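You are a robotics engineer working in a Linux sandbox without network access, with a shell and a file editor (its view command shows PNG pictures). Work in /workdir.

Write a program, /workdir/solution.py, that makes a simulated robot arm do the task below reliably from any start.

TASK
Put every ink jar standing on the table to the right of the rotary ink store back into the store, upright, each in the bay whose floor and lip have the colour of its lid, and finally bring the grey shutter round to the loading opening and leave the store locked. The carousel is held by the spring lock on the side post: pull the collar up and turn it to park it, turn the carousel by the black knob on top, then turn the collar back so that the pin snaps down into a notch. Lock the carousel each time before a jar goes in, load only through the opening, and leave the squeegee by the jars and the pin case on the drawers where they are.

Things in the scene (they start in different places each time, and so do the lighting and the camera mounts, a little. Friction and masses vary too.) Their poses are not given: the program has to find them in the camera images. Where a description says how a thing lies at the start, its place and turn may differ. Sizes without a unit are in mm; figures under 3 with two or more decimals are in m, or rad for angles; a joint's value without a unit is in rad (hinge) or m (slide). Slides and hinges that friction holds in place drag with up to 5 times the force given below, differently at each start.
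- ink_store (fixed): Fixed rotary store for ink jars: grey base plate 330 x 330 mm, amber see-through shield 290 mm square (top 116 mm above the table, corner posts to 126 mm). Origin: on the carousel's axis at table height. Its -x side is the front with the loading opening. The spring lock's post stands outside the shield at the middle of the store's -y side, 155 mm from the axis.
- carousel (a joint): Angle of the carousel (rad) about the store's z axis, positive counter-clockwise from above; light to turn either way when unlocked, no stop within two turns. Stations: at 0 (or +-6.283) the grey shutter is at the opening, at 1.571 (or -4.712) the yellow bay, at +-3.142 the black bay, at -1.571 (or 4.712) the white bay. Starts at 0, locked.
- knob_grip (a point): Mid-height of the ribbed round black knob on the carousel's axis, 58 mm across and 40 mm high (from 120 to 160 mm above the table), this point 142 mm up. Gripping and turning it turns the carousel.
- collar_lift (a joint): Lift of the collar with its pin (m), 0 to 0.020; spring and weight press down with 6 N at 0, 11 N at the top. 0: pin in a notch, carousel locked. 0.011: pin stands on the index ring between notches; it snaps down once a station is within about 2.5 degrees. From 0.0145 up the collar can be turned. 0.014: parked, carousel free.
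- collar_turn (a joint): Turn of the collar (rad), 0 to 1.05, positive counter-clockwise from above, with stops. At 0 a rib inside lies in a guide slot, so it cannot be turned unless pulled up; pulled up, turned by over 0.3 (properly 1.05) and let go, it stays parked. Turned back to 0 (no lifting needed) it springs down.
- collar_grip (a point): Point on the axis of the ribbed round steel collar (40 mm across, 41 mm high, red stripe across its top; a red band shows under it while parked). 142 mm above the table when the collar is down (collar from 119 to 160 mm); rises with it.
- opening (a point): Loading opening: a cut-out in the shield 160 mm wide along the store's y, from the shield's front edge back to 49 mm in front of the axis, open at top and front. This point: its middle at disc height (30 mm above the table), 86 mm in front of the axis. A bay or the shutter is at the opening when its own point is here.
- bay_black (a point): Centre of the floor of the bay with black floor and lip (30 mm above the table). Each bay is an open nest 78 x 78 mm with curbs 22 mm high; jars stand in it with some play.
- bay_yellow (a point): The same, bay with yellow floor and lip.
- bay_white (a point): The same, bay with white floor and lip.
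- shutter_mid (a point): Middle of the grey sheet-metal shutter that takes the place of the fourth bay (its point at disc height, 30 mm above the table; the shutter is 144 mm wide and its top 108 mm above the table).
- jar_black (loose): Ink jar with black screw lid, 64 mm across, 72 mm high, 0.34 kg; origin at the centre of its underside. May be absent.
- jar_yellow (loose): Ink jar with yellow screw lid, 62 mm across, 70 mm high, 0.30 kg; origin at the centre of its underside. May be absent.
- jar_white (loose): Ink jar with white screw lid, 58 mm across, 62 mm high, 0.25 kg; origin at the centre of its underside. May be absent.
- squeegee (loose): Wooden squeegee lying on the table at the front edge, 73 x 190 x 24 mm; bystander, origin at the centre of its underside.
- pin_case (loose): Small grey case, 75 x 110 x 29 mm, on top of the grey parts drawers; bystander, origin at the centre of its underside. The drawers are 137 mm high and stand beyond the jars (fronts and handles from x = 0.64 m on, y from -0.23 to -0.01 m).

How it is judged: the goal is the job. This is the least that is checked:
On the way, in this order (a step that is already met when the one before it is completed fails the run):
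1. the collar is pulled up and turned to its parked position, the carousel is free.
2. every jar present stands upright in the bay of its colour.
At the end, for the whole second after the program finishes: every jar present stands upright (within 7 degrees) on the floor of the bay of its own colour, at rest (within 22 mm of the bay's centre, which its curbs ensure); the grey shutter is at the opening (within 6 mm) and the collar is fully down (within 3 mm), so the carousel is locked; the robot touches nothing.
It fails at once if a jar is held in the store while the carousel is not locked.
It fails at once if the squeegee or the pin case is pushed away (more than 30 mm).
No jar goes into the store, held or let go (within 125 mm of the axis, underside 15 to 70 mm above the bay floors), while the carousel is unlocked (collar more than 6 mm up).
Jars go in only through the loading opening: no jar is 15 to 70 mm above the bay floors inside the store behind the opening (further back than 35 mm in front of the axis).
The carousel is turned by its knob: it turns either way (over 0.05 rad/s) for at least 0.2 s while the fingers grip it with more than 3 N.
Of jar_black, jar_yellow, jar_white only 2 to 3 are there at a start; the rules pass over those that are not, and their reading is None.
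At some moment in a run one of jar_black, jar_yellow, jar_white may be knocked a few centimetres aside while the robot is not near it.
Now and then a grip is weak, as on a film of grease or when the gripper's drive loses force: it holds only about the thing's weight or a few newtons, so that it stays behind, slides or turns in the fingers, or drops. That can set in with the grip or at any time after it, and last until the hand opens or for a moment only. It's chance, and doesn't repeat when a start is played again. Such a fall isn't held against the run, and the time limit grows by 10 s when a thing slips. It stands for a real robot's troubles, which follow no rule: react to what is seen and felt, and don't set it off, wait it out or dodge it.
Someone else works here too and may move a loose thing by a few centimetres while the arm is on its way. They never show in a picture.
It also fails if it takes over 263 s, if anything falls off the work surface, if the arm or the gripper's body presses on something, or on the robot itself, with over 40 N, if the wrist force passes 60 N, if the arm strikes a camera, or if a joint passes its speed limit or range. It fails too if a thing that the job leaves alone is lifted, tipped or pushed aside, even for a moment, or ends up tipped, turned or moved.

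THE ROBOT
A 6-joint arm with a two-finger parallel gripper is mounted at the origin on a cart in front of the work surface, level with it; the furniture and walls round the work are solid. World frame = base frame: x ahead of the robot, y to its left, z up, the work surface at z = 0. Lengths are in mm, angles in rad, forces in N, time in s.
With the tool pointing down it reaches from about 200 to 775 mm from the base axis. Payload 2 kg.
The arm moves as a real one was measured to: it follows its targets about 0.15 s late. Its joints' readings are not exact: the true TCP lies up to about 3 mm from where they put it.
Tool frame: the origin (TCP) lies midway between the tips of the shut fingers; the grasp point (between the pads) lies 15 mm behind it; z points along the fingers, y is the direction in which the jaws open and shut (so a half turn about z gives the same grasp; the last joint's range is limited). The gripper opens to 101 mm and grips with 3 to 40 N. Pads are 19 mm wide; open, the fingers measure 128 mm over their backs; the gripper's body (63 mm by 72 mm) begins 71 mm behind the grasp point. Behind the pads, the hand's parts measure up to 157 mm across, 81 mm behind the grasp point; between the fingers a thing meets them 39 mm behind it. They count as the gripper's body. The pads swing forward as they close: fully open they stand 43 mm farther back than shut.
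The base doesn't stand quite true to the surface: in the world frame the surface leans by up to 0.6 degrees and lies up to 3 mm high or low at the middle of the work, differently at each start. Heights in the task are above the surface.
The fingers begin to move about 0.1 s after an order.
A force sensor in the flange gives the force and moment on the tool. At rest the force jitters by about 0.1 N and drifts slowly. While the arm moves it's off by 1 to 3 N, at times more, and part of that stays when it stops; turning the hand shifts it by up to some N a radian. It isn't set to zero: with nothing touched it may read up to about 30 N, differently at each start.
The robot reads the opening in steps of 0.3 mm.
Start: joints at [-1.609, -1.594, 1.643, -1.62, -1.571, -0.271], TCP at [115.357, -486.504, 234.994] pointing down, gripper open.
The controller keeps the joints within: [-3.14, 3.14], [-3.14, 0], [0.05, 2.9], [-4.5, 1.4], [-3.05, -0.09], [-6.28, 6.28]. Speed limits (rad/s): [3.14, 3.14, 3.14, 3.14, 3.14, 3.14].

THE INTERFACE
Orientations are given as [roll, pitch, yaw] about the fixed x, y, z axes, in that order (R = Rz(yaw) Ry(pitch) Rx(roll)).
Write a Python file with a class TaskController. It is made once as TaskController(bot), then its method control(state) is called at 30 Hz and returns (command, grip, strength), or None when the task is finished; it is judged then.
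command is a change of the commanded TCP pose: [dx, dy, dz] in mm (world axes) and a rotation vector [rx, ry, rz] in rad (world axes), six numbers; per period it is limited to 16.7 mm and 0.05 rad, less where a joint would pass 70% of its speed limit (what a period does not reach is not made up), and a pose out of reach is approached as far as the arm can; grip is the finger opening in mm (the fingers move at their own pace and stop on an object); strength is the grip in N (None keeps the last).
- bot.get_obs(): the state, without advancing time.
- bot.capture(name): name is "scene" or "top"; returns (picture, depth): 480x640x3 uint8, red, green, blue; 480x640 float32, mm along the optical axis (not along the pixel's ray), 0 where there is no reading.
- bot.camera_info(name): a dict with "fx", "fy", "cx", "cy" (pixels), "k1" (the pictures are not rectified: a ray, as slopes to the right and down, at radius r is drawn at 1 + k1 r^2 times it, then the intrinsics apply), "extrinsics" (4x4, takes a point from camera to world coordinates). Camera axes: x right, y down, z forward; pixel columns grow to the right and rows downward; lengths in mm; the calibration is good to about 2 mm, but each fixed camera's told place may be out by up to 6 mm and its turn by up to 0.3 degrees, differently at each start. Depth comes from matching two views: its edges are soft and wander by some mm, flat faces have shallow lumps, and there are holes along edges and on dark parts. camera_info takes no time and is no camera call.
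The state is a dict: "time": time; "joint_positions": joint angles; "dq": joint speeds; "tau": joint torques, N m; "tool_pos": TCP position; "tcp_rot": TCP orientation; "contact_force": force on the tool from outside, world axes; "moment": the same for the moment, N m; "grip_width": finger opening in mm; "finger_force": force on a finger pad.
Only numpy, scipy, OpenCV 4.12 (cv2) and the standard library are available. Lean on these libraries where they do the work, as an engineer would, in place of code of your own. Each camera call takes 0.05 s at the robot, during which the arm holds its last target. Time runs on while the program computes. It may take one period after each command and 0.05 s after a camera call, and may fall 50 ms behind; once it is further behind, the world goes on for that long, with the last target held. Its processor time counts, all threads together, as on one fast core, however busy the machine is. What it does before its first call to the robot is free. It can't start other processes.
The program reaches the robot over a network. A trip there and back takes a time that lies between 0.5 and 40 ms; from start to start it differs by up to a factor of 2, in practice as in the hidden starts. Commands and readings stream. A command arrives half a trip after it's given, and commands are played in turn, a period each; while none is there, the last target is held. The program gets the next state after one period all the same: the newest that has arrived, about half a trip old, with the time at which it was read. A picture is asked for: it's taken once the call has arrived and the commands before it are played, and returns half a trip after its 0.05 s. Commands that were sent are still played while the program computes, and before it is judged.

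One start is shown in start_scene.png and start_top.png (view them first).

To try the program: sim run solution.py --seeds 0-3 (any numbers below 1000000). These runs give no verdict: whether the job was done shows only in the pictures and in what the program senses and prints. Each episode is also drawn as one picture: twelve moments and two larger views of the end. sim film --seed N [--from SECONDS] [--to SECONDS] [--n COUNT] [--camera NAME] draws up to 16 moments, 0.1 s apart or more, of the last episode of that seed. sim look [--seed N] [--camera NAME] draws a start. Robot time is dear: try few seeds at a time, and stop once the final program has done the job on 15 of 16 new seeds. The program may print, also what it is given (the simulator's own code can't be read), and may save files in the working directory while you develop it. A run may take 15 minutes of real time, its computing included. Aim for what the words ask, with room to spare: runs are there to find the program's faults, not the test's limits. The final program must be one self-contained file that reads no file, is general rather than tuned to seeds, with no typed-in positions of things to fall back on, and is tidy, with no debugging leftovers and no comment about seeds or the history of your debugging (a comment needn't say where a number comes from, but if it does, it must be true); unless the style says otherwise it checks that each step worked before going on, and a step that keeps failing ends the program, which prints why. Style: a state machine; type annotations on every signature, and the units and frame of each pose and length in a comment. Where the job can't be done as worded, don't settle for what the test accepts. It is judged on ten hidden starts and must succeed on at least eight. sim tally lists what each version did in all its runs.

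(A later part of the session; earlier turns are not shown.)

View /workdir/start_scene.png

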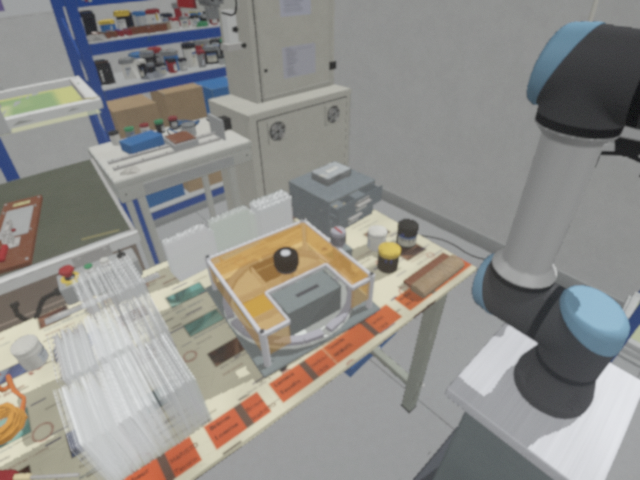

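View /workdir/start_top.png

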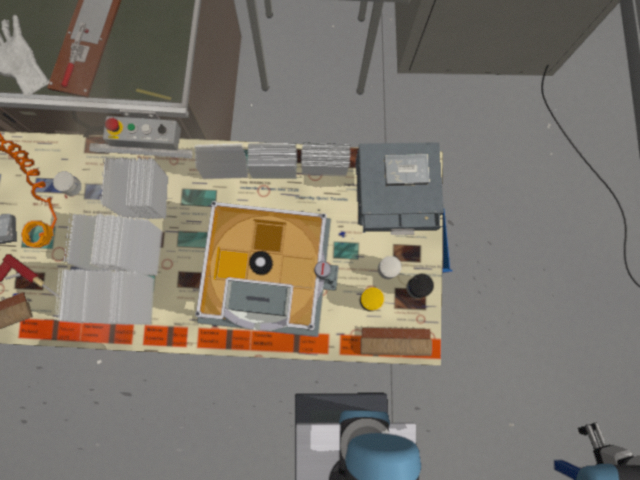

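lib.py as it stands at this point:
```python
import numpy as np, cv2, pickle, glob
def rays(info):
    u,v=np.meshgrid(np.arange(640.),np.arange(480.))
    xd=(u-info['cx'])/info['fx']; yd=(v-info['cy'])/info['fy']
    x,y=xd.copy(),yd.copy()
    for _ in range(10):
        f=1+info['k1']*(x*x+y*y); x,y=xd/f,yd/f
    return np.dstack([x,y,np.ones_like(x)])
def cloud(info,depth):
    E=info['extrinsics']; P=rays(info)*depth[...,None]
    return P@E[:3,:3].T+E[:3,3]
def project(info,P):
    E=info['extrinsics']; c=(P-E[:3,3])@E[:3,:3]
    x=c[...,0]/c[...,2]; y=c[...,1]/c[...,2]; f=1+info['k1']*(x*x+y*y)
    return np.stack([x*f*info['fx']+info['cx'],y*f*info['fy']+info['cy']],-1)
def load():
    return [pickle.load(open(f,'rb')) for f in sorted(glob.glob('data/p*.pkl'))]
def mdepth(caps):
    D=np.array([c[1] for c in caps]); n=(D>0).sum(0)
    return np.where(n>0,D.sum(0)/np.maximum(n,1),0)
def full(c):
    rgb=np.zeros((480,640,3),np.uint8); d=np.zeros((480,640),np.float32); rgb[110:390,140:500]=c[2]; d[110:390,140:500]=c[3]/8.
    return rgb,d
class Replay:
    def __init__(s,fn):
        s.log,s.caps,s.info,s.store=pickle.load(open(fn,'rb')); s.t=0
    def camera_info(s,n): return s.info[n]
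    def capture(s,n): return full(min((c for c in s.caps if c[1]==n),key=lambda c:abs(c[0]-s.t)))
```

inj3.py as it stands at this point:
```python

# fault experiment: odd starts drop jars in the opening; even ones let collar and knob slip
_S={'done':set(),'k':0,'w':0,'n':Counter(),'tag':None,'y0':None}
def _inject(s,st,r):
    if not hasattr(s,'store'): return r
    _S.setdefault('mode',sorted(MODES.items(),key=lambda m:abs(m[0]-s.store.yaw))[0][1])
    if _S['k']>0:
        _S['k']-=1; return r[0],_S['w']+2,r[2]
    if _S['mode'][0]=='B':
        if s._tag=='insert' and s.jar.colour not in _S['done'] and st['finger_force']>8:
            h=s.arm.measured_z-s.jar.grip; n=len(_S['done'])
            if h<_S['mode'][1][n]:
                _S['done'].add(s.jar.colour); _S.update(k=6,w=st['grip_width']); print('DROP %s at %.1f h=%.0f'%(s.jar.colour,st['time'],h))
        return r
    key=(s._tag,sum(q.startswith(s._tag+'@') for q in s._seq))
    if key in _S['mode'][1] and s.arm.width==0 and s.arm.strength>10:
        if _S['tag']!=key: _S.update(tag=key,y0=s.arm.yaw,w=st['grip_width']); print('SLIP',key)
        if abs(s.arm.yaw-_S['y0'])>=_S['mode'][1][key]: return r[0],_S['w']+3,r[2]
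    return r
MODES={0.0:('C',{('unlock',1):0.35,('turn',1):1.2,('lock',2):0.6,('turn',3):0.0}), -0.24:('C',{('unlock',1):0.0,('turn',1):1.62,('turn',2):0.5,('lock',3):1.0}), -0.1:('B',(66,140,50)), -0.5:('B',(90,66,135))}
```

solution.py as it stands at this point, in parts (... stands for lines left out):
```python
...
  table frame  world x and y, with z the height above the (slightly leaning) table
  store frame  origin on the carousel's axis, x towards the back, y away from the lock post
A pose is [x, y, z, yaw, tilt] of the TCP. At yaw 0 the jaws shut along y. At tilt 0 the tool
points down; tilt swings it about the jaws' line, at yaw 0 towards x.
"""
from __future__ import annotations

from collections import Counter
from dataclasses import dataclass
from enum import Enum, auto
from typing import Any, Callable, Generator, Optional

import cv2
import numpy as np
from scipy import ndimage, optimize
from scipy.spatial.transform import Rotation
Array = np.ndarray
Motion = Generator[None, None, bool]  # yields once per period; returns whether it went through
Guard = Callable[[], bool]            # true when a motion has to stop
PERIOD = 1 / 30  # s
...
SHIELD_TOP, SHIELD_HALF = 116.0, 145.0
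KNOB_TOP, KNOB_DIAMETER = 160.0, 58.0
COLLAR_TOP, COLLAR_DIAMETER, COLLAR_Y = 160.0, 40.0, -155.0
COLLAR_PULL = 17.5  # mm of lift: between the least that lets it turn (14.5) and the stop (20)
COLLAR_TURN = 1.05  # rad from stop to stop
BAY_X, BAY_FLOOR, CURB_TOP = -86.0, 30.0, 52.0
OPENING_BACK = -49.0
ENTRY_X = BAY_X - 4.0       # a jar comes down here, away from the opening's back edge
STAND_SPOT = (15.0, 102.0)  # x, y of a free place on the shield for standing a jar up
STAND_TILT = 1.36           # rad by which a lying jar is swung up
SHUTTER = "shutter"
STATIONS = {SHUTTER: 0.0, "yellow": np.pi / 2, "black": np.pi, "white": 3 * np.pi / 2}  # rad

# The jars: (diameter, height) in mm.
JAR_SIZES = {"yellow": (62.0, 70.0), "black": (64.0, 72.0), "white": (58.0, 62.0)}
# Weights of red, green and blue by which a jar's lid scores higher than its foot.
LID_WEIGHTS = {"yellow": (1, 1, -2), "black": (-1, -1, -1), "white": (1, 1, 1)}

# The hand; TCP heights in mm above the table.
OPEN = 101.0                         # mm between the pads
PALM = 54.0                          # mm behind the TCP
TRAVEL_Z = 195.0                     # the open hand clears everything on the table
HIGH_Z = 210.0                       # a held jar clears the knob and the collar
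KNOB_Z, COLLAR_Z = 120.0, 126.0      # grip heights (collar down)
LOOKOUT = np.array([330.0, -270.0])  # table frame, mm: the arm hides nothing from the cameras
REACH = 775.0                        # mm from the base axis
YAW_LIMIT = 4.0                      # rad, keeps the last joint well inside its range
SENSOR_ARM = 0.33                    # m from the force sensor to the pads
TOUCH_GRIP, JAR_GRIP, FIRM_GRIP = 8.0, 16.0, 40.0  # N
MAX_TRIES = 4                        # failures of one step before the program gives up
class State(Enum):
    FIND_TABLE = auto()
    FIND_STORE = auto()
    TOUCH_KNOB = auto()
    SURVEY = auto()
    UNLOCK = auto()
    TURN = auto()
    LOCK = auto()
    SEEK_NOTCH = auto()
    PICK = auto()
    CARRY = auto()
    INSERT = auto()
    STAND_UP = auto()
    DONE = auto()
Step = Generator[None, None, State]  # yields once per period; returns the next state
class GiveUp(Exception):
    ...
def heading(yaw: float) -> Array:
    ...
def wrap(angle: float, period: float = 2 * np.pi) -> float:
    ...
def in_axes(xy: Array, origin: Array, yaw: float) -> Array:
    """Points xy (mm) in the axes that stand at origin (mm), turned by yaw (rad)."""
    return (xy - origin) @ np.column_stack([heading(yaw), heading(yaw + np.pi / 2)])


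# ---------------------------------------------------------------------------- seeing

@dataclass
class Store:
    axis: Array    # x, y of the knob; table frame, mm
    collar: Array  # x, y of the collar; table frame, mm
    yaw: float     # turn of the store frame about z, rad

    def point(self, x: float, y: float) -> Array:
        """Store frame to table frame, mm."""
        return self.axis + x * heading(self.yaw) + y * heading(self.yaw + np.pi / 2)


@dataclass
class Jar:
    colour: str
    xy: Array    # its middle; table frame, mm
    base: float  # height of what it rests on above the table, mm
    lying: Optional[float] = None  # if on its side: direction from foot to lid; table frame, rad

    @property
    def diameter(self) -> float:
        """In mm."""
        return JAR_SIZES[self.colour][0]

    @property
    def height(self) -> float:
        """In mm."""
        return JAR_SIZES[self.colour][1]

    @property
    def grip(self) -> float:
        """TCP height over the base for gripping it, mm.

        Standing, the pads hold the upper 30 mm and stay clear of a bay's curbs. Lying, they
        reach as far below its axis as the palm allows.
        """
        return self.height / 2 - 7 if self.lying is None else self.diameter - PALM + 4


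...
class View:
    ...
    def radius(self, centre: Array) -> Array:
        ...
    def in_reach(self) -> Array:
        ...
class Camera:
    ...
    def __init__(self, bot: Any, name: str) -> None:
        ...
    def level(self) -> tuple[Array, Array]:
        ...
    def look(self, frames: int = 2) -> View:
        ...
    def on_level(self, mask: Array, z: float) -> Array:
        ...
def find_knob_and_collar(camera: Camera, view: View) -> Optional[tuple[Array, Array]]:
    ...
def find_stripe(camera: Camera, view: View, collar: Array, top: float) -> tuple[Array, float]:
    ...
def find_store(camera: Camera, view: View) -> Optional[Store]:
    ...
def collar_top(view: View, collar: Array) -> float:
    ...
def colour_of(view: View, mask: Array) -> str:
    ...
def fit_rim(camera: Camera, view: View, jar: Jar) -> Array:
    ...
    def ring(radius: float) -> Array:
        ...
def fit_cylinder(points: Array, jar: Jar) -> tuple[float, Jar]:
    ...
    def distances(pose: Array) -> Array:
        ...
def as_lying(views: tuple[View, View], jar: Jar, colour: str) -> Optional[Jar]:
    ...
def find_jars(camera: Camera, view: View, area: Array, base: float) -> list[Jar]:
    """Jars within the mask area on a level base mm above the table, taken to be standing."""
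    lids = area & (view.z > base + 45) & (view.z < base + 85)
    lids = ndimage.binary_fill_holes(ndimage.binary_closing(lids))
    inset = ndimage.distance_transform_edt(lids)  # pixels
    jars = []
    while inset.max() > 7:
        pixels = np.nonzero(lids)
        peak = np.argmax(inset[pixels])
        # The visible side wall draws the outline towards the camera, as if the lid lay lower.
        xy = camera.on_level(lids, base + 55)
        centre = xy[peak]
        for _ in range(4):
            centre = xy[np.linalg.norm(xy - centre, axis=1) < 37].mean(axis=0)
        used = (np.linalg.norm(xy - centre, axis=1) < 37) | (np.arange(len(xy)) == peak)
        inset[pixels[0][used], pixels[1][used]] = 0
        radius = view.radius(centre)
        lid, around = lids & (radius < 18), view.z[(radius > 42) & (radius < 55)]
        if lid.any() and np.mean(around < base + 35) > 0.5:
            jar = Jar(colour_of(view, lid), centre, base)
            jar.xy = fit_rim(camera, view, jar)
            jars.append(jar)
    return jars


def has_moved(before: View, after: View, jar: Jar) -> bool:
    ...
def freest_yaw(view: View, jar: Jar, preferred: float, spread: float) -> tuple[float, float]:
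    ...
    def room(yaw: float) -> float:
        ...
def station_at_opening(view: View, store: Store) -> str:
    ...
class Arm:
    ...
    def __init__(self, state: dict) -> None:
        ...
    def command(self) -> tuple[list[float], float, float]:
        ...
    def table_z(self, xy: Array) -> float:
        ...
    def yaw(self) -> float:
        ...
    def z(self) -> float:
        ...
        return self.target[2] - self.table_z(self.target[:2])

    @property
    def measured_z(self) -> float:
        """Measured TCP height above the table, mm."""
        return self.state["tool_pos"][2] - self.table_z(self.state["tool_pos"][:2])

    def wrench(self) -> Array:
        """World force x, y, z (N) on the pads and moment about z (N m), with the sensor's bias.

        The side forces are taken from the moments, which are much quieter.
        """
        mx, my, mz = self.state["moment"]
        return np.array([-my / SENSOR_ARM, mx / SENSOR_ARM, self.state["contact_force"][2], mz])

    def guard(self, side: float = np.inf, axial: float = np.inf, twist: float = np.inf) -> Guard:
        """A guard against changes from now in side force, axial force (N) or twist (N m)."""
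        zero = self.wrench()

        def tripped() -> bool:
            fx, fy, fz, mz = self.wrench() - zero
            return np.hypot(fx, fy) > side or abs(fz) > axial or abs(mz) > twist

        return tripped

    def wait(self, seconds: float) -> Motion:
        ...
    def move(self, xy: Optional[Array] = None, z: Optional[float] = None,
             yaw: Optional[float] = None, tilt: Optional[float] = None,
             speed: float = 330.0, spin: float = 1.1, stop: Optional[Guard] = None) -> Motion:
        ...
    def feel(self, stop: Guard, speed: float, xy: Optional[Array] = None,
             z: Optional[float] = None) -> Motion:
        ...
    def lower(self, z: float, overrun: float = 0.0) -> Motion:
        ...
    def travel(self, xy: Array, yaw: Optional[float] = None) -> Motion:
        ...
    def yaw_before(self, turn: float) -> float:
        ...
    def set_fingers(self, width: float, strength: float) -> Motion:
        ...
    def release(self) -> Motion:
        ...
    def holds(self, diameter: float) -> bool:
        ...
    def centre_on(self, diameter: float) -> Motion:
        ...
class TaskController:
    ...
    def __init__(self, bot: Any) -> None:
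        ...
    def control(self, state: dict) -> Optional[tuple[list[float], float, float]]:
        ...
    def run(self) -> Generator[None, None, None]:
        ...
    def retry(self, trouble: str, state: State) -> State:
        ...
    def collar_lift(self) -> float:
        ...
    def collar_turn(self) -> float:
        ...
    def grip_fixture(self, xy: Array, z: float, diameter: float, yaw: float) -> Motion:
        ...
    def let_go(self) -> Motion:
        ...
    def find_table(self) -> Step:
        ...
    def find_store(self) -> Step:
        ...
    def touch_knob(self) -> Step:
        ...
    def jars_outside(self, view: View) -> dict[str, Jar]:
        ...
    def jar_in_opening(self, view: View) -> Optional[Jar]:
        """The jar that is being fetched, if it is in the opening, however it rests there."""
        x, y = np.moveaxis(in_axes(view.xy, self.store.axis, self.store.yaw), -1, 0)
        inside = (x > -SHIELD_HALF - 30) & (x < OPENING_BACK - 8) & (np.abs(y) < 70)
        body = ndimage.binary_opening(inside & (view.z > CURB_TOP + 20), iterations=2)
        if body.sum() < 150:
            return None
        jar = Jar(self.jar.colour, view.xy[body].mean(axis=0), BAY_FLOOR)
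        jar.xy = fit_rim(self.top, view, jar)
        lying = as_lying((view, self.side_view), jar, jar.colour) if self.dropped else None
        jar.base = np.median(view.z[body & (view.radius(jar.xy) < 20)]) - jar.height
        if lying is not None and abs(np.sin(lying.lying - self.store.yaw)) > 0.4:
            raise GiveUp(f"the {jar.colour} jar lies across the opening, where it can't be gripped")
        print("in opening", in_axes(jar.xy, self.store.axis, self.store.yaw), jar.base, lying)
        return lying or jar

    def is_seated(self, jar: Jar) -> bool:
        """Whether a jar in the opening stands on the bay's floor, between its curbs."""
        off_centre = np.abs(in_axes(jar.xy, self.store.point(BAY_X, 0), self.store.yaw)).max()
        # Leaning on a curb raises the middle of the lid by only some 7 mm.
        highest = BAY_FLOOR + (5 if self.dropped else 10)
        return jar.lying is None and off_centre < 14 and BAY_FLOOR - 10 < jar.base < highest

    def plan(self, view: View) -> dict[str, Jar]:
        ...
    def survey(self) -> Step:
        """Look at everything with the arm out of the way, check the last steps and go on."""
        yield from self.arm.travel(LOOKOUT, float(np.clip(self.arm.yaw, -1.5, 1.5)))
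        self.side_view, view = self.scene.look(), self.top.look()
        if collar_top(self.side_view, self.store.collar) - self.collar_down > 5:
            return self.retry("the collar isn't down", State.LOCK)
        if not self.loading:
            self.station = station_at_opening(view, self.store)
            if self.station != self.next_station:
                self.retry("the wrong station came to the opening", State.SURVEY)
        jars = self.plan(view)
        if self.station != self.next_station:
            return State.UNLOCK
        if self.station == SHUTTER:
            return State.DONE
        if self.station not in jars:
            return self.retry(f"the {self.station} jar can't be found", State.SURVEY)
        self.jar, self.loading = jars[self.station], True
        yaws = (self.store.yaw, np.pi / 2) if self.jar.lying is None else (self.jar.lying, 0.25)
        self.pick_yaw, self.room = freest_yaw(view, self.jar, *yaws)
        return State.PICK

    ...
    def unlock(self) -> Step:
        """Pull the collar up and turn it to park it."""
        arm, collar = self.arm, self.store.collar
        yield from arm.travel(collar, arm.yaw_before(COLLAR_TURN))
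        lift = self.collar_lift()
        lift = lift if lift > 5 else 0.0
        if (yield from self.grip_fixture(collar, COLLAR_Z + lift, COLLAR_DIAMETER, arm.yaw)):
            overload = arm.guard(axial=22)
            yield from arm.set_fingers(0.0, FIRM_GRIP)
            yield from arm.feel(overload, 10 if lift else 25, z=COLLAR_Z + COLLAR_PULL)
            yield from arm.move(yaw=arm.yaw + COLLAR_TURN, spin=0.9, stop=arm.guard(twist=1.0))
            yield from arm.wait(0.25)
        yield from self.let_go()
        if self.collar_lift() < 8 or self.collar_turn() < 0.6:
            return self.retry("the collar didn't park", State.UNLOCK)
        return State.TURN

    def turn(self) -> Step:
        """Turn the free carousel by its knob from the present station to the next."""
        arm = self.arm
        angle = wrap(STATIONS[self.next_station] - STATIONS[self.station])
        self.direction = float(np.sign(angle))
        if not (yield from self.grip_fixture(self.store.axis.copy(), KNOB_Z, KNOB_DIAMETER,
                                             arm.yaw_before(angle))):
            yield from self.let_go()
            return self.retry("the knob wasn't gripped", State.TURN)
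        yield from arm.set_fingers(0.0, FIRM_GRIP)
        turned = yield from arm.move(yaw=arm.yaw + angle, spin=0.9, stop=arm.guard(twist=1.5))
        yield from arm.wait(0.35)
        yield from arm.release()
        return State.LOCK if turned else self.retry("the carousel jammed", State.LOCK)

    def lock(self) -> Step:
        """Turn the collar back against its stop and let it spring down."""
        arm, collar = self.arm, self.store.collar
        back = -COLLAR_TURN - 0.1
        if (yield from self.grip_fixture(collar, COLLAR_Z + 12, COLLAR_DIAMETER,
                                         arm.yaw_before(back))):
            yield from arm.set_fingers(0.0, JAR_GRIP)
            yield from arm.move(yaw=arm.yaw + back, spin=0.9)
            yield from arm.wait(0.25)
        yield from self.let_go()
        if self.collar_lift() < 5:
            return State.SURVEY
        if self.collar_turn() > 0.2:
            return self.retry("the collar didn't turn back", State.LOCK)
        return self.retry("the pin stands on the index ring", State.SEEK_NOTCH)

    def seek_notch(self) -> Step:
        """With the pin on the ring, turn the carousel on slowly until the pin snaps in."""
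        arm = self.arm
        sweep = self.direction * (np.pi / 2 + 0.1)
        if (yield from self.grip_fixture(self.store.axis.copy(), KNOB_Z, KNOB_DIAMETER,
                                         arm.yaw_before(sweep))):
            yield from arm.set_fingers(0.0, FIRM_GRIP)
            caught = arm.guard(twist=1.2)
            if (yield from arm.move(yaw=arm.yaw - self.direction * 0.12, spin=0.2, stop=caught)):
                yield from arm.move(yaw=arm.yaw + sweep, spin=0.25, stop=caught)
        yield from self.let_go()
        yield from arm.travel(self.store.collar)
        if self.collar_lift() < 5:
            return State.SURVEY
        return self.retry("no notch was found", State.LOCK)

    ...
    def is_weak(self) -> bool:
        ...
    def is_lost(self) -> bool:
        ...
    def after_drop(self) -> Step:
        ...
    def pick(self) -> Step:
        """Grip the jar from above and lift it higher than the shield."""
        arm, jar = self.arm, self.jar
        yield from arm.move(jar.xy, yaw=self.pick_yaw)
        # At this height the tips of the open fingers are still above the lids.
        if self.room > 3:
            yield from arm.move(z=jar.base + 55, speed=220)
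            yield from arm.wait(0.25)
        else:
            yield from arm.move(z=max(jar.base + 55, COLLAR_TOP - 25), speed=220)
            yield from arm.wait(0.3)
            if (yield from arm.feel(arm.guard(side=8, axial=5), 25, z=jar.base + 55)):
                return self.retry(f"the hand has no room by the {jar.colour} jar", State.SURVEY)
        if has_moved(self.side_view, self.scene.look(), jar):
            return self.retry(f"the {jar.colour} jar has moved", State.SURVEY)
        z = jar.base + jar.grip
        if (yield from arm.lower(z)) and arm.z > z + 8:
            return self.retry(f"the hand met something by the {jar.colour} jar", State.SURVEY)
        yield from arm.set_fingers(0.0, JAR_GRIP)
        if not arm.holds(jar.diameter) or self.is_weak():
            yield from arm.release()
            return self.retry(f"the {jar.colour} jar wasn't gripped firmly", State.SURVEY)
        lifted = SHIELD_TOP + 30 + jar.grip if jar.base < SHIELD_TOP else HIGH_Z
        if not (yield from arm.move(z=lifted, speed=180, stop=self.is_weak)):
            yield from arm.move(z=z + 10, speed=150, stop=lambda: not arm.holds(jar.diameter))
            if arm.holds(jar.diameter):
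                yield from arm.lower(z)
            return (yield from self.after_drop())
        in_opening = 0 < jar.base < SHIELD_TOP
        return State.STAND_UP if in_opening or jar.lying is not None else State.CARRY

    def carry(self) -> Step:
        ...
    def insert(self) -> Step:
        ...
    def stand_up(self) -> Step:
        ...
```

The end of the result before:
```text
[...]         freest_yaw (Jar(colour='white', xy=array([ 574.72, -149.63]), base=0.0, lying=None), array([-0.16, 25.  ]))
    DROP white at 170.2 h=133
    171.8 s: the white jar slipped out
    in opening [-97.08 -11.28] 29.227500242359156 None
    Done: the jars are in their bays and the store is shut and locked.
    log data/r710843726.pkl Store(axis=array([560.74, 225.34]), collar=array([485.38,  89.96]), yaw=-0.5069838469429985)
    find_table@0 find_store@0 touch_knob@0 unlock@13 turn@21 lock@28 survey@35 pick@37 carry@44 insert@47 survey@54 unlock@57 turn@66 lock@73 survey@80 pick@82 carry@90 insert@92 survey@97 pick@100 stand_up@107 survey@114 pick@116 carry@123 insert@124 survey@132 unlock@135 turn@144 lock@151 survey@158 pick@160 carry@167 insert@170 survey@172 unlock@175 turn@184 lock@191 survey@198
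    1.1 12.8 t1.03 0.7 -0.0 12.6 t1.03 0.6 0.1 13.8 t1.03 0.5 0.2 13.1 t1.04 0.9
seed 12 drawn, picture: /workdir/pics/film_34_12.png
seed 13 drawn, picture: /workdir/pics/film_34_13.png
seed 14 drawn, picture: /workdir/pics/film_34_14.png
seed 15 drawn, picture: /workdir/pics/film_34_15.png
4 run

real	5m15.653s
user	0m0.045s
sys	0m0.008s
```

```bash
cd /workdir; python3 - <<'E'
from lib import *
b=Replay('data/r943850262.pkl')
for l in b.log:
    t=l[1]['time']
    if (31.5<t<35 or 46<t<50) and int(round(t*30))%2==0: print(round(t,2),l[0],l[2][3].round(3),l[1]['tcp_rot'][2].round(3),l[1]['moment'].round(2),round(l[1]['finger_force'],1))
T=[]
for f,ts in(('data/r742971306.pkl',(55,94,139)),('data/r710843726.pkl',(57,100,175))):
    b=Replay(f)
    for t in ts:
        b.t=t; k=b.store['axis']; y=b.store['yaw']; p=np.r_[k-86*np.array([np.cos(y),np.sin(y)]),70]; col=[]
        for n in('top','scene'):
            c=min((c for c in b.caps if c[1]==n),key=lambda c:abs(c[0]-t+0.4)); u,v=project(b.info[n],p).astype(int); col.append(cv2.resize(full(c)[0][v-40:v+40,u-40:u+40,::-1],None,fx=4,fy=4,interpolation=cv2.INTER_CUBIC))
        T.append(np.vstack(col))
cv2.imwrite('o1.png',np.hstack(T))
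import glob
for f in sorted(glob.glob('data/r*.pkl')):
    L=pickle.load(open(f,'rb'))[0]; m=np.array([l[1]['moment'][2] for l in L if l[0]=='turn' and l[1]['finger_force']>25]); z=[l[1]['moment'][2] for l in L if l[0]=='turn'][:1]
    if len(m): print(f,np.percentile(abs(m-z[0]),[50,99]).round(2))
E
```

View /workdir/o1.png

```text
31.53 turn 1.967 1.967 [-0.58  0.16 -0.47] 0.0
31.6 turn 1.967 1.967 [-0.59  0.16 -0.48] 0.0
31.67 turn 1.967 1.967 [-0.89  0.68 -0.48] 9.8
31.73 turn 1.967 1.967 [-0.82  0.75 -0.49] 9.8
31.8 turn 1.967 1.967 [-0.83  0.77 -0.47] 9.8
31.87 turn 1.967 1.967 [-1.02  1.43 -0.49] 42.5
31.93 turn 1.967 1.967 [-1.09  1.49 -0.51] 42.6
32.0 turn 1.967 1.967 [-1.1   1.49 -0.51] 42.6
32.07 turn 1.967 1.967 [-1.08  1.48 -0.5 ] 42.6
32.13 turn 1.976 1.967 [-1.09  1.48 -0.5 ] 42.6
32.2 turn 1.996 1.968 [-1.06  1.49 -0.61] 42.6
32.27 turn 2.029 1.973 [-1.04  1.5  -0.73] 42.6
32.33 turn 2.073 1.987 [-1.03  1.51 -0.77] 42.6
32.4 turn 2.13 2.011 [-1.03  1.51 -0.77] 42.6
32.47 turn 2.189 2.046 [-1.05  1.49 -0.8 ] 42.6
32.53 turn 2.248 2.092 [-1.04  1.51 -0.77] 42.6
32.6 turn 2.308 2.146 [-1.05  1.48 -0.73] 42.7
32.67 turn 2.367 2.202 [-1.03  1.48 -0.72] 42.7
32.73 turn 2.426 2.261 [-1.06  1.47 -0.7 ] 42.7
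32.8 turn 2.485 2.319 [-1.04  1.44 -0.69] 42.7
32.87 turn 2.545 2.378 [-1.07  1.43 -0.65] 42.7
32.93 turn 2.604 2.438 [-1.05  1.39 -0.63] 42.7
33.0 turn 2.663 2.497 [-1.06  1.39 -0.61] 42.7
33.07 turn 2.723 2.556 [-1.05  1.37 -0.58] 42.7
33.13 turn 2.782 2.615 [-1.07  1.33 -0.56] 42.7
33.2 turn 2.841 2.675 [-1.05  1.29 -0.52] 42.7
33.27 turn 2.9 2.734 [-1.07  1.25 -0.51] 42.7
33.33 turn 2.96 2.793 [-1.06  1.25 -0.47] 42.7
33.4 turn 3.019 2.853 [-1.04  1.22 -0.44] 42.7
33.47 turn 3.078 2.912 [-1.02  1.18 -0.41] 42.7
33.53 turn 3.137 2.971 [-1.    1.17 -0.37] 42.7
33.6 turn 3.197 3.03 [-1.    1.15 -0.37] 42.7
33.67 turn 3.256 3.09 [-0.98  1.13 -0.32] 42.7
33.73 turn 3.315 -3.134 [-0.55  0.21  0.  ] 0.0
33.8 turn 3.375 -3.075 [-0.53  0.19  0.02] 0.0
33.87 turn 3.431 -3.016 [-0.56  0.21  0.04] 0.0
33.93 turn 3.475 -2.956 [-0.52  0.19  0.08] 0.0
34.0 turn 3.508 -2.9 [-0.53  0.2   0.11] 0.0
34.07 turn 3.529 -2.85 [-0.54  0.22  0.13] 0.0
34.13 turn 3.538 -2.809 [-0.56  0.22  0.16] 0.0
34.2 turn 3.538 -2.78 [-0.53  0.19  0.17] 0.0
34.27 turn 3.538 -2.761 [-0.53  0.21  0.17] 0.0
34.33 turn 3.538 -2.753 [-0.53  0.21  0.17] 0.0
34.4 turn 3.538 -2.748 [-0.52  0.2   0.19] 0.0
34.47 turn 3.538 -2.747 [-0.52  0.19  0.17] 0.0
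34.53 turn 3.538 -2.746 [-0.51  0.21  0.17] 0.0
34.6 turn 3.538 -2.746 [-0.53  0.21  0.17] 0.0
34.67 turn 3.538 -2.746 [-0.51  0.23  0.18] 0.0
34.73 turn 3.538 -2.746 [-0.53  0.22  0.18] 0.0
34.8 turn 3.538 -2.746 [-0.51  0.21  0.17] 0.0
34.87 turn 3.538 -2.746 [-0.51  0.22  0.18] 0.0
34.93 turn 3.538 -2.746 [-0.51  0.2   0.18] 0.0
46.07 seek_notch 2.323 2.329 [-1.06  1.29 -0.4 ] 42.7
46.13 seek_notch 2.316 2.328 [-1.1   1.28 -0.21] 42.7
46.2 seek_notch 2.306 2.325 [-1.16  1.24  0.22] 42.6
46.27 seek_notch 2.294 2.321 [-1.27  1.15  0.74] 42.4
46.33 seek_notch 2.282 2.313 [-1.3   1.16  0.76] 42.4
46.4 seek_notch 2.269 2.304 [-1.31  1.16  0.73] 42.4
46.47 seek_notch 2.257 2.292 [-1.31  1.15  0.73] 42.4
46.53 seek_notch 2.244 2.28 [-1.3   1.16  0.75] 42.4
46.6 seek_notch 2.232 2.268 [-1.32  1.16  0.73] 42.4
46.67 seek_notch 2.222 2.255 [-1.32  1.19  0.74] 42.4
46.73 seek_notch 2.216 2.243 [-1.3   1.16  0.68] 42.4
46.8 seek_notch 2.211 2.232 [-1.3   1.16  0.67] 42.4
46.87 seek_notch 2.209 2.224 [-1.31  1.18  0.67] 42.4
46.93 seek_notch 2.212 2.217 [-1.3   1.18  0.62] 42.4
47.0 seek_notch 2.218 2.214 [-1.27  1.22  0.42] 42.5
47.07 seek_notch 2.227 2.213 [-1.22  1.25  0.19] 42.5
47.13 seek_notch 2.239 2.216 [-1.15  1.29 -0.31] 42.7
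47.2 seek_notch 2.255 2.222 [-0.99  1.41 -1.2 ] 42.9
47.27 seek_notch 2.272 2.231 [-0.9   1.47 -1.55] 42.9
47.33 seek_notch 2.288 2.244 [-0.87  1.48 -1.59] 42.9
47.4 seek_notch 2.305 2.258 [-0.86  1.47 -1.54] 42.9
47.47 seek_notch 2.321 2.274 [-0.87  1.49 -1.59] 42.9
47.53 seek_notch 2.338 2.291 [-0.85  1.46 -1.61] 43.0
47.6 seek_notch 2.355 2.307 [-0.85  1.49 -1.53] 42.9
47.67 seek_notch 2.371 2.324 [-0.84  1.48 -1.57] 43.0
47.73 seek_notch 2.388 2.34 [-0.84  1.46 -1.59] 43.0
47.8 seek_notch 2.405 2.357 [-0.86  1.45 -1.52] 43.0
47.87 seek_notch 2.421 2.374 [-0.91  1.42 -1.09] 42.9
47.93 seek_notch 2.421 2.39 [-0.8   1.48 -1.8 ] 43.0
48.0 seek_notch 2.421 2.405 [-0.84  1.46 -1.55] 43.0
48.07 seek_notch 2.421 2.414 [-0.58  0.2  -0.37] 0.0
48.13 seek_notch 2.421 2.418 [-0.59  0.17 -0.36] 0.0
48.2 seek_notch 2.421 2.42 [-0.57  0.2  -0.35] 0.0
48.27 seek_notch 2.421 2.421 [-0.58  0.16 -0.35] 0.0
48.33 seek_notch 2.421 2.421 [-0.57  0.17 -0.36] 0.0
48.4 seek_notch 2.421 2.421 [-0.58  0.16 -0.36] 0.0
48.47 seek_notch 2.421 2.421 [-0.57  0.17 -0.36] 0.0
48.53 seek_notch 2.421 2.421 [-0.57  0.17 -0.35] 0.0
48.6 seek_notch 2.421 2.421 [-0.57  0.18 -0.36] 0.0
48.67 seek_notch 2.421 2.421 [-0.57  0.18 -0.35] 0.0
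48.73 seek_notch 2.421 2.421 [-0.55  0.18 -0.36] 0.0
48.8 seek_notch 2.421 2.421 [-0.57  0.17 -0.35] 0.0
48.87 seek_notch 2.421 2.421 [-0.56  0.14 -0.35] 0.0
48.93 seek_notch 2.421 2.421 [-0.57  0.14 -0.35] 0.0
49.0 seek_notch 2.421 2.421 [-0.55  0.16 -0.34] 0.0
49.07 seek_notch 2.421 2.421 [-0.53  0.14 -0.35] 0.0
49.13 seek_notch 2.421 2.421 [-0.54  0.15 -0.35] 0.0
49.2 seek_notch 2.421 2.421 [-0.55  0.16 -0.36] 0.0
49.27 seek_notch 2.421 2.421 [-0.58  0.15 -0.35] 0.0
49.33 seek_notch 2.421 2.421 [-0.57  0.16 -0.35] 0.0
49.4 seek_notch 2.421 2.421 [-0.58  0.15 -0.36] 0.0
49.47 seek_notch 2.421 2.421 [-0.58  0.15 -0.35] 0.0
49.53 seek_notch 2.421 2.421 [-0.51  0.16 -0.36] 0.0
49.6 seek_notch 2.421 2.421 [-0.47  0.16 -0.35] 0.0
49.67 seek_notch 2.421 2.422 [-0.44  0.18 -0.36] 0.0
49.73 seek_notch 2.421 2.422 [-0.44  0.17 -0.35] 0.0
49.8 seek_notch 2.421 2.422 [-0.42  0.17 -0.37] 0.0
49.87 seek_notch 2.421 2.422 [-0.49  0.17 -0.37] 0.0
49.93 seek_notch 2.421 2.422 [-0.55  0.16 -0.37] 0.0
data/r13036822.pkl [0.18 0.27]
data/r134732062.pkl [0.19 0.41]
data/r13893400.pkl [0.22 0.35]
data/r14789663.pkl [0.41 0.77]
data/r300017528.pkl [0.27 0.36]
data/r305570039.pkl [0.08 0.16]
data/r332152962.pkl [0.08 0.18]
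data/r427277783.pkl [0.26 0.67]
data/r488943582.pkl [0.38 0.44]
data/r489082130.pkl [0.28 0.36]
data/r489107600.pkl [0.25 0.31]
data/r492616208.pkl [0.08 0.26]
data/r533959010.pkl [0.32 0.36]
data/r544852537.pkl [0.17 0.68]
data/r560812547.pkl [0.28 0.36]
data/r671033052.pkl [0.39 0.46]
data/r710843726.pkl [0.07 0.18]
data/r742971306.pkl [0.08 0.17]
data/r891856128.pkl [0.19 0.9 ]
data/r943850262.pkl [0.12 0.3 ]
```

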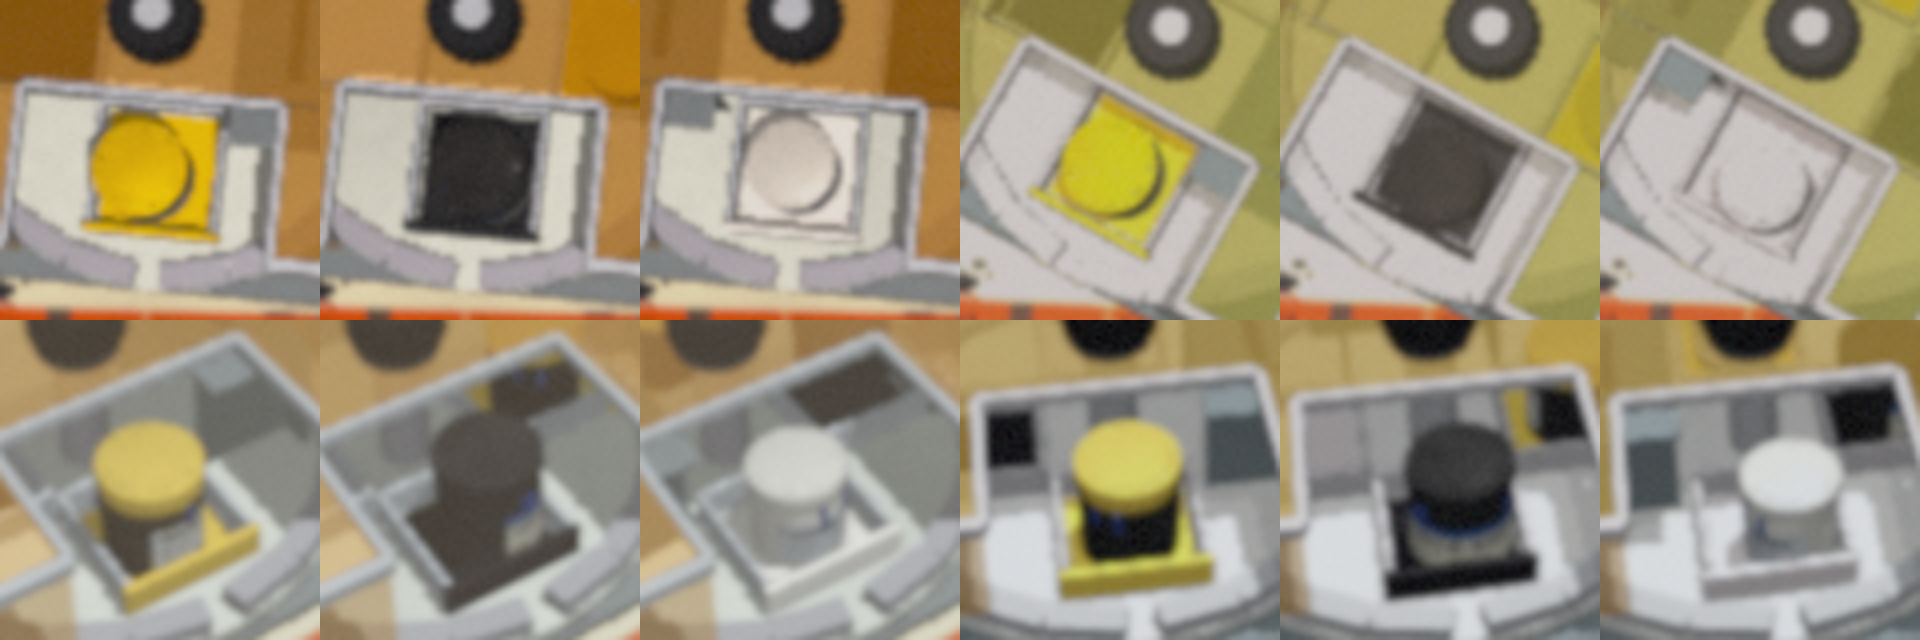

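```bash
cd /workdir; python3 - <<'E'
s=open('solution.py').read()
def rep(a,b):
    global s
    assert s.count(a)==1,a
    s=s.replace(a,b)
def between(a,b,new):
    global s
    i=s.index(a); j=s.index(b,i) if b else len(s)
    s=s[:i]+new+s[j:]
rep("import Counter","import Counter, deque")
between("    def wrench(self)","    def wait(",'''    def force(self) -> Array:
        """Force on the pads, with the sensor's bias; world axes, N.

        The side forces are taken from the moments, which are much quieter.
        """
        mx, my, _ = self.state["moment"]
        return np.array([-my / SENSOR_ARM, mx / SENSOR_ARM, self.state["contact_force"][2]])

    def guard(self, side: float = np.inf, vertical: float = np.inf) -> Guard:
        """A guard against a change from now in the side force or the vertical force (N)."""
        zero = self.force()

        def tripped() -> bool:
            fx, fy, fz = self.force() - zero
            return np.hypot(fx, fy) > side or abs(fz) > vertical

        return tripped

    def twist_guard(self, jump: float) -> Guard:
        """A guard against a sudden change (N m) in the moment about z, whose bias drifts."""
        recent: deque[float] = deque(maxlen=12)

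        def tripped() -> bool:
            recent.append(self.state["moment"][2])
            return abs(recent[-1] - recent[0]) > jump

        return tripped

''')
s=s.replace("self.wrench()","self.force()").replace("axial=","vertical=")
rep("arm.guard(twist=1.0)","arm.twist_guard(0.8)")
rep("arm.guard(twist=1.5)","arm.twist_guard(1.2)")
rep('''            yield from arm.set_fingers(0.0, JAR_GRIP)
            yield from arm.move(yaw=arm.yaw + back''','''            yield from arm.set_fingers(0.0, FIRM_GRIP * 0.6)  # the pads slip at the stop
            yield from arm.move(yaw=arm.yaw + back''')
between('''            caught = arm.guard(twist''',"        yield from self.let_go()\n        yield from arm.travel(self.store.collar)",'''            for turn in (-0.14 * self.direction, sweep):
                # The pin's drag on the ring builds up before the twist is watched.
                yield from arm.move(yaw=arm.yaw + np.sign(turn) * 0.06, spin=0.2)
                yield from arm.wait(0.1)
                if not (yield from arm.move(yaw=arm.yaw + turn, spin=0.25,
                                            stop=arm.twist_guard(0.5))):
                    break
''')
rep('''        jar = Jar(self.jar.colour, view.xy[body].mean(axis=0), BAY_FLOOR)
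        jar.xy = fit_rim(self.top, view, jar)
''','''        jar = Jar(self.jar.colour, self.top.on_level(body, BAY_FLOOR + OUTLINE_Z).mean(axis=0),
                  BAY_FLOOR)
''')
rep('''        # The visible side wall draws the outline towards the camera, as if the lid lay lower.
        xy = camera.on_level(lids, base + 55)''','''        xy = camera.on_level(lids, base + OUTLINE_Z)''')
rep('''# Weights of red''','''OUTLINE_Z = 55.0  # mm; from above the side wall shows too, so a jar's outline lies below its lid
# Weights of red''')
rep("off_centre < 14","off_centre < 17")
rep('''        yaws = (self.store.yaw, np.pi / 2) if self.jar.lying is None else (self.jar.lying, 0.25)
''','''        if self.jar.lying is not None:
            yaws = (self.jar.lying, 0.25)
        else:
            yaws = (self.store.yaw, 0.0 if self.jar.in_opening else np.pi / 2)
''')
rep('''        in_opening = 0 < jar.base < SHIELD_TOP
        return State.STAND_UP if in_opening or''','''        return State.STAND_UP if jar.in_opening or''')
rep('''    @property
    def grip(self)''','''    @property
    def in_opening(self) -> bool:
        return 0 < self.base < SHIELD_TOP

    @property
    def grip(self)''')
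open('solution.py','w').write(s)
s=open('inj3.py').read()
rep("-0.1:('B',(66,140,50)), -0.5:('B',(90,66,135))","-0.1:('C',{('turn',1):1.45,('turn',2):0.0}), -0.5:('C',{('turn',1):0.2,('lock',3):0.3})")
open('inj3.py','w').write(s)
E
cat solution.py shim.py inj3.py > dev.py; time sim run dev.py --seeds 12-15 | grep -v misfit
```

```text
seed 12: ran (206.5 s, 1.24 s of it while the program computed)
  peaks (forces smoothed over 0.04 s; joint_speed as a share of its limit): {'wrist_N': 14.81, 'joint_speed': 0.57}; upsets: ['jar_black knocked at 14.6 s']
  printed:
        find_store Store(axis=array([557.68, 292.5 ]), collar=array([557.97, 137.64]), yaw=0.0018989726198071972)
    SLIP ('unlock', 1)
    21.5 s: the collar didn't park
    SLIP ('turn', 1)
    42.7 s: the pin stands on the index ring
    52.1 s: no notch was found
    SLIP ('lock', 2)
    58.0 s: the pin stands on the index ring
    67.2 s: no notch was found
    72.7 s: the pin stands on the index ring
        freest_yaw (Jar(colour='yellow', xy=array([ 532.24, -138.62]), base=0.0, lying=None), array([ 1.05, 25.  ]))
    edge error -0.10912076806533832
    landed -0.7632529842865168
    in opening [-86.1   -4.38] 30.284191459863223 None
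        freest_yaw (Jar(colour='black', xy=array([ 506.72, -193.74]), base=0.0, lying=None), array([ 0., 25.]))
    edge error -1.875777996952877
    landed -0.936483110321241
    in opening [-87.82  -0.24] 30.82254446715558 None
    SLIP ('turn', 3)
    177.1 s: the wrong station came to the opening
    Done: the jars are in their bays and the store is shut and locked.
    log data/r985164760.pkl Store(axis=array([555.27, 288.56]), collar=array([556.1 , 133.96]), yaw=0.0018989726198071972)
    find_table@0 find_store@0 touch_knob@0 unlock@13 unlock@22 turn@29 lock@35 seek_notch@43 lock@52 seek_notch@58 lock@67 seek_notch@73 survey@83 pick@85 carry@92 insert@95 survey@102 unlock@105 turn@114 lock@121 survey@128 pick@130 carry@137 insert@140 survey@147 unlock@150 turn@160 lock@168 survey@175 unlock@177 turn@186 lock@195 survey@202
    0.1 13.0 t0.22 12.8 12.7 t1.04 9.8 t-0.02 11.3 10.3 t-0.05 9.7 10.0 t-0.03 -0.1 0.9 13.4 t1.03 0.1 0.3 12.9 t1.08 -0.0 0.3 13.8 t1.07 0.8
seed 13: ran (210.36 s, 1.66 s of it while the program computed)
  peaks (forces smoothed over 0.04 s; joint_speed as a share of its limit): {'wrist_N': 14.7, 'joint_speed': 0.48}; upsets: ['jar_black was moved 32 mm at 2.7 s', 'jar_black knocked at 46.8 s']
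  printed:
        find_store Store(axis=array([557.2 , 230.22]), collar=array([520.49,  78.9 ]), yaw=-0.23797353757074394)
    SLIP ('unlock', 1)
    21.9 s: the collar didn't park
    SLIP ('turn', 1)
        freest_yaw (Jar(colour='yellow', xy=array([474.68, -36.52]), base=0.0, lying=None), array([-1.2, 25. ]))
    edge error 1.4988778838953323
    landed 0.028158057415986093
    in opening [-84.08  -4.27] 29.1948431848989 None
    SLIP ('turn', 2)
    89.1 s: the pin stands on the index ring
    101.7 s: no notch was found
    SLIP ('lock', 3)
    107.2 s: the pin stands on the index ring
        freest_yaw (Jar(colour='black', xy=array([ 452.15, -158.16]), base=0.0, lying=None), array([-0.24, 25.  ]))
    edge error 0.6607216999263841
    landed -0.1614226748904457
    in opening [-86.     1.02] 30.003407173285268 None
        freest_yaw (Jar(colour='white', xy=array([ 558.94, -113.98]), base=0.0, lying=None), array([-0.24, 25.  ]))
    edge error 0.580785658305885
    landed 0.1797573652432689
    in opening [-84.92   7.66] 30.565791181099485 None
    Done: the jars are in their bays and the store is shut and locked.
    log data/r985103680.pkl Store(axis=array([551.13, 227.58]), collar=array([514.3 ,  77.24]), yaw=-0.23797353757074394)
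    find_table@0 find_store@0 touch_knob@0 unlock@13 unlock@22 turn@29 lock@36 survey@43 pick@45 carry@54 insert@56 survey@64 unlock@67 turn@76 lock@82 seek_notch@89 lock@102 seek_notch@107 survey@117 pick@119 carry@126 insert@129 survey@136 unlock@139 turn@148 lock@154 survey@162 pick@164 carry@171 insert@174 survey@181 unlock@184 turn@193 lock@200 survey@207
    0.3 -0.8 -0.4 12.4 t0.84 0.1 -0.3 13.4 t0.95 10.5 t-0.07 9.1 10.5 t-0.07 -0.5 0.3 13.1 t0.97 -0.3 0.6 13.4 t0.99 0.5
seed 14: ran (210.6 s, 1.68 s of it while the program computed)
  peaks (forces smoothed over 0.04 s; joint_speed as a share of its limit): {'wrist_N': 15.13, 'joint_speed': 0.49}; upsets: ['jar_white knocked at 46.0 s']
  printed:
        find_store Store(axis=array([572.05, 265.37]), collar=array([556.2 , 111.04]), yaw=-0.10232329016242164)
    SLIP ('turn', 1)
    35.9 s: the pin stands on the index ring
        freest_yaw (Jar(colour='yellow', xy=array([ 585.12, -164.  ]), base=0.0, lying=None), array([ 0.07, 25.  ]))
    edge error 1.6048845099146263
    landed -0.24337436346613828
    in opening [-83.79  -6.03] 29.111146890141754 None
    SLIP ('turn', 2)
    93.1 s: the wrong station came to the opening
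        freest_yaw (Jar(colour='black', xy=array([442.77, -24.31]), base=0.0, lying=None), array([-0.1, 25. ]))
    edge error 1.2537831049398278
    landed -0.3200270330923374
    in opening [-85.91  -0.24] 29.710178916517748 None
        freest_yaw (Jar(colour='white', xy=array([ 426.78, -171.72]), base=0.0, lying=None), array([ 0.16, 25.  ]))
    edge error 3.254319137753157
    landed -0.1940216558692498
    in opening [-85.9    2.03] 28.299660247216593 None
    Done: the jars are in their bays and the store is shut and locked.
    log data/r985041634.pkl Store(axis=array([573.31, 258.54]), collar=array([556.1 , 104.66]), yaw=-0.10232329016242164)
    find_table@0 find_store@0 touch_knob@1 unlock@14 turn@22 lock@29 seek_notch@36 survey@45 pick@48 carry@55 insert@58 survey@65 unlock@68 turn@77 lock@84 survey@91 unlock@93 turn@102 lock@109 survey@116 pick@118 carry@126 insert@128 survey@135 unlock@138 turn@147 lock@154 survey@161 pick@163 carry@171 insert@173 survey@181 unlock@184 turn@193 lock@200 survey@207
    0.3 13.4 t1.02 9.8 t-0.05 -0.3 -0.0 14.0 t1.03 0.8 -0.8 13.4 t1.03 0.2 -1.5 13.2 t1.07 0.1 0.3 12.9 t1.04 -0.4
seed 15: ran (210.72 s, 1.56 s of it while the program computed)
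  peaks (forces smoothed over 0.04 s; joint_speed as a share of its limit): {'wrist_N': 14.39, 'joint_speed': 0.55}; upsets: ['jar_white knocked at 32.9 s']
  printed:
        find_store Store(axis=array([560.67, 228.65]), collar=array([485.58,  93.38]), yaw=-0.5067979319202051)
    SLIP ('turn', 1)
    35.2 s: the pin stands on the index ring
    44.5 s: the wrong station came to the opening
        freest_yaw (Jar(colour='yellow', xy=array([ 445.35, -205.31]), base=0.0, lying=None), array([ 0.37, 25.  ]))
    edge error 5.836700553529354
    landed 2.6400268259628135
    in opening [-83.88  -4.06] 28.073046092249115 None
    SLIP ('lock', 3)
    112.0 s: the collar didn't turn back
        freest_yaw (Jar(colour='black', xy=array([441.43, -13.21]), base=0.0, lying=None), array([-1.29, 25.  ]))
    edge error -1.2001627613365855
    landed -0.1832657812640477
    in opening [-86.    -0.01] 29.78455411671382 None
        freest_yaw (Jar(colour='white', xy=array([ 574.58, -149.82]), base=0.0, lying=None), array([-0.16, 25.  ]))
    edge error 1.0210915880446834
    landed -0.06539271321913986
    in opening [-84.57   4.56] 27.828009466007188 None
    Done: the jars are in their bays and the store is shut and locked.
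    log data/r985386764.pkl Store(axis=array([560.77, 225.41]), collar=array([485.39,  89.97]), yaw=-0.5067979319202051)
    find_table@0 find_store@0 touch_knob@0 unlock@13 turn@21 lock@28 seek_notch@35 survey@43 unlock@45 turn@53 lock@60 survey@67 pick@69 carry@76 insert@79 survey@86 unlock@89 turn@99 lock@105 lock@112 survey@118 pick@120 carry@127 insert@129 survey@136 unlock@139 turn@148 lock@155 survey@162 pick@164 carry@171 insert@174 survey@182 unlock@185 turn@193 lock@200 survey@207
    1.3 12.5 t1.05 9.7 t-0.05 -0.3 -1.0 12.1 t1.08 -1.2 -0.2 11.7 t1.03 12.5 t0.75 0.3 -1.2 13.2 t1.08 -0.2 -0.3 12.5 t1.03 0.1
seed 12 drawn, picture: /workdir/pics/film_38_12.png
seed 13 drawn, picture: /workdir/pics/film_38_13.png
seed 14 drawn, picture: /workdir/pics/film_38_14.png
seed 15 drawn, picture: /workdir/pics/film_38_15.png
4 run

real	5m22.523s
user	0m0.036s
sys	0m0.012s
```

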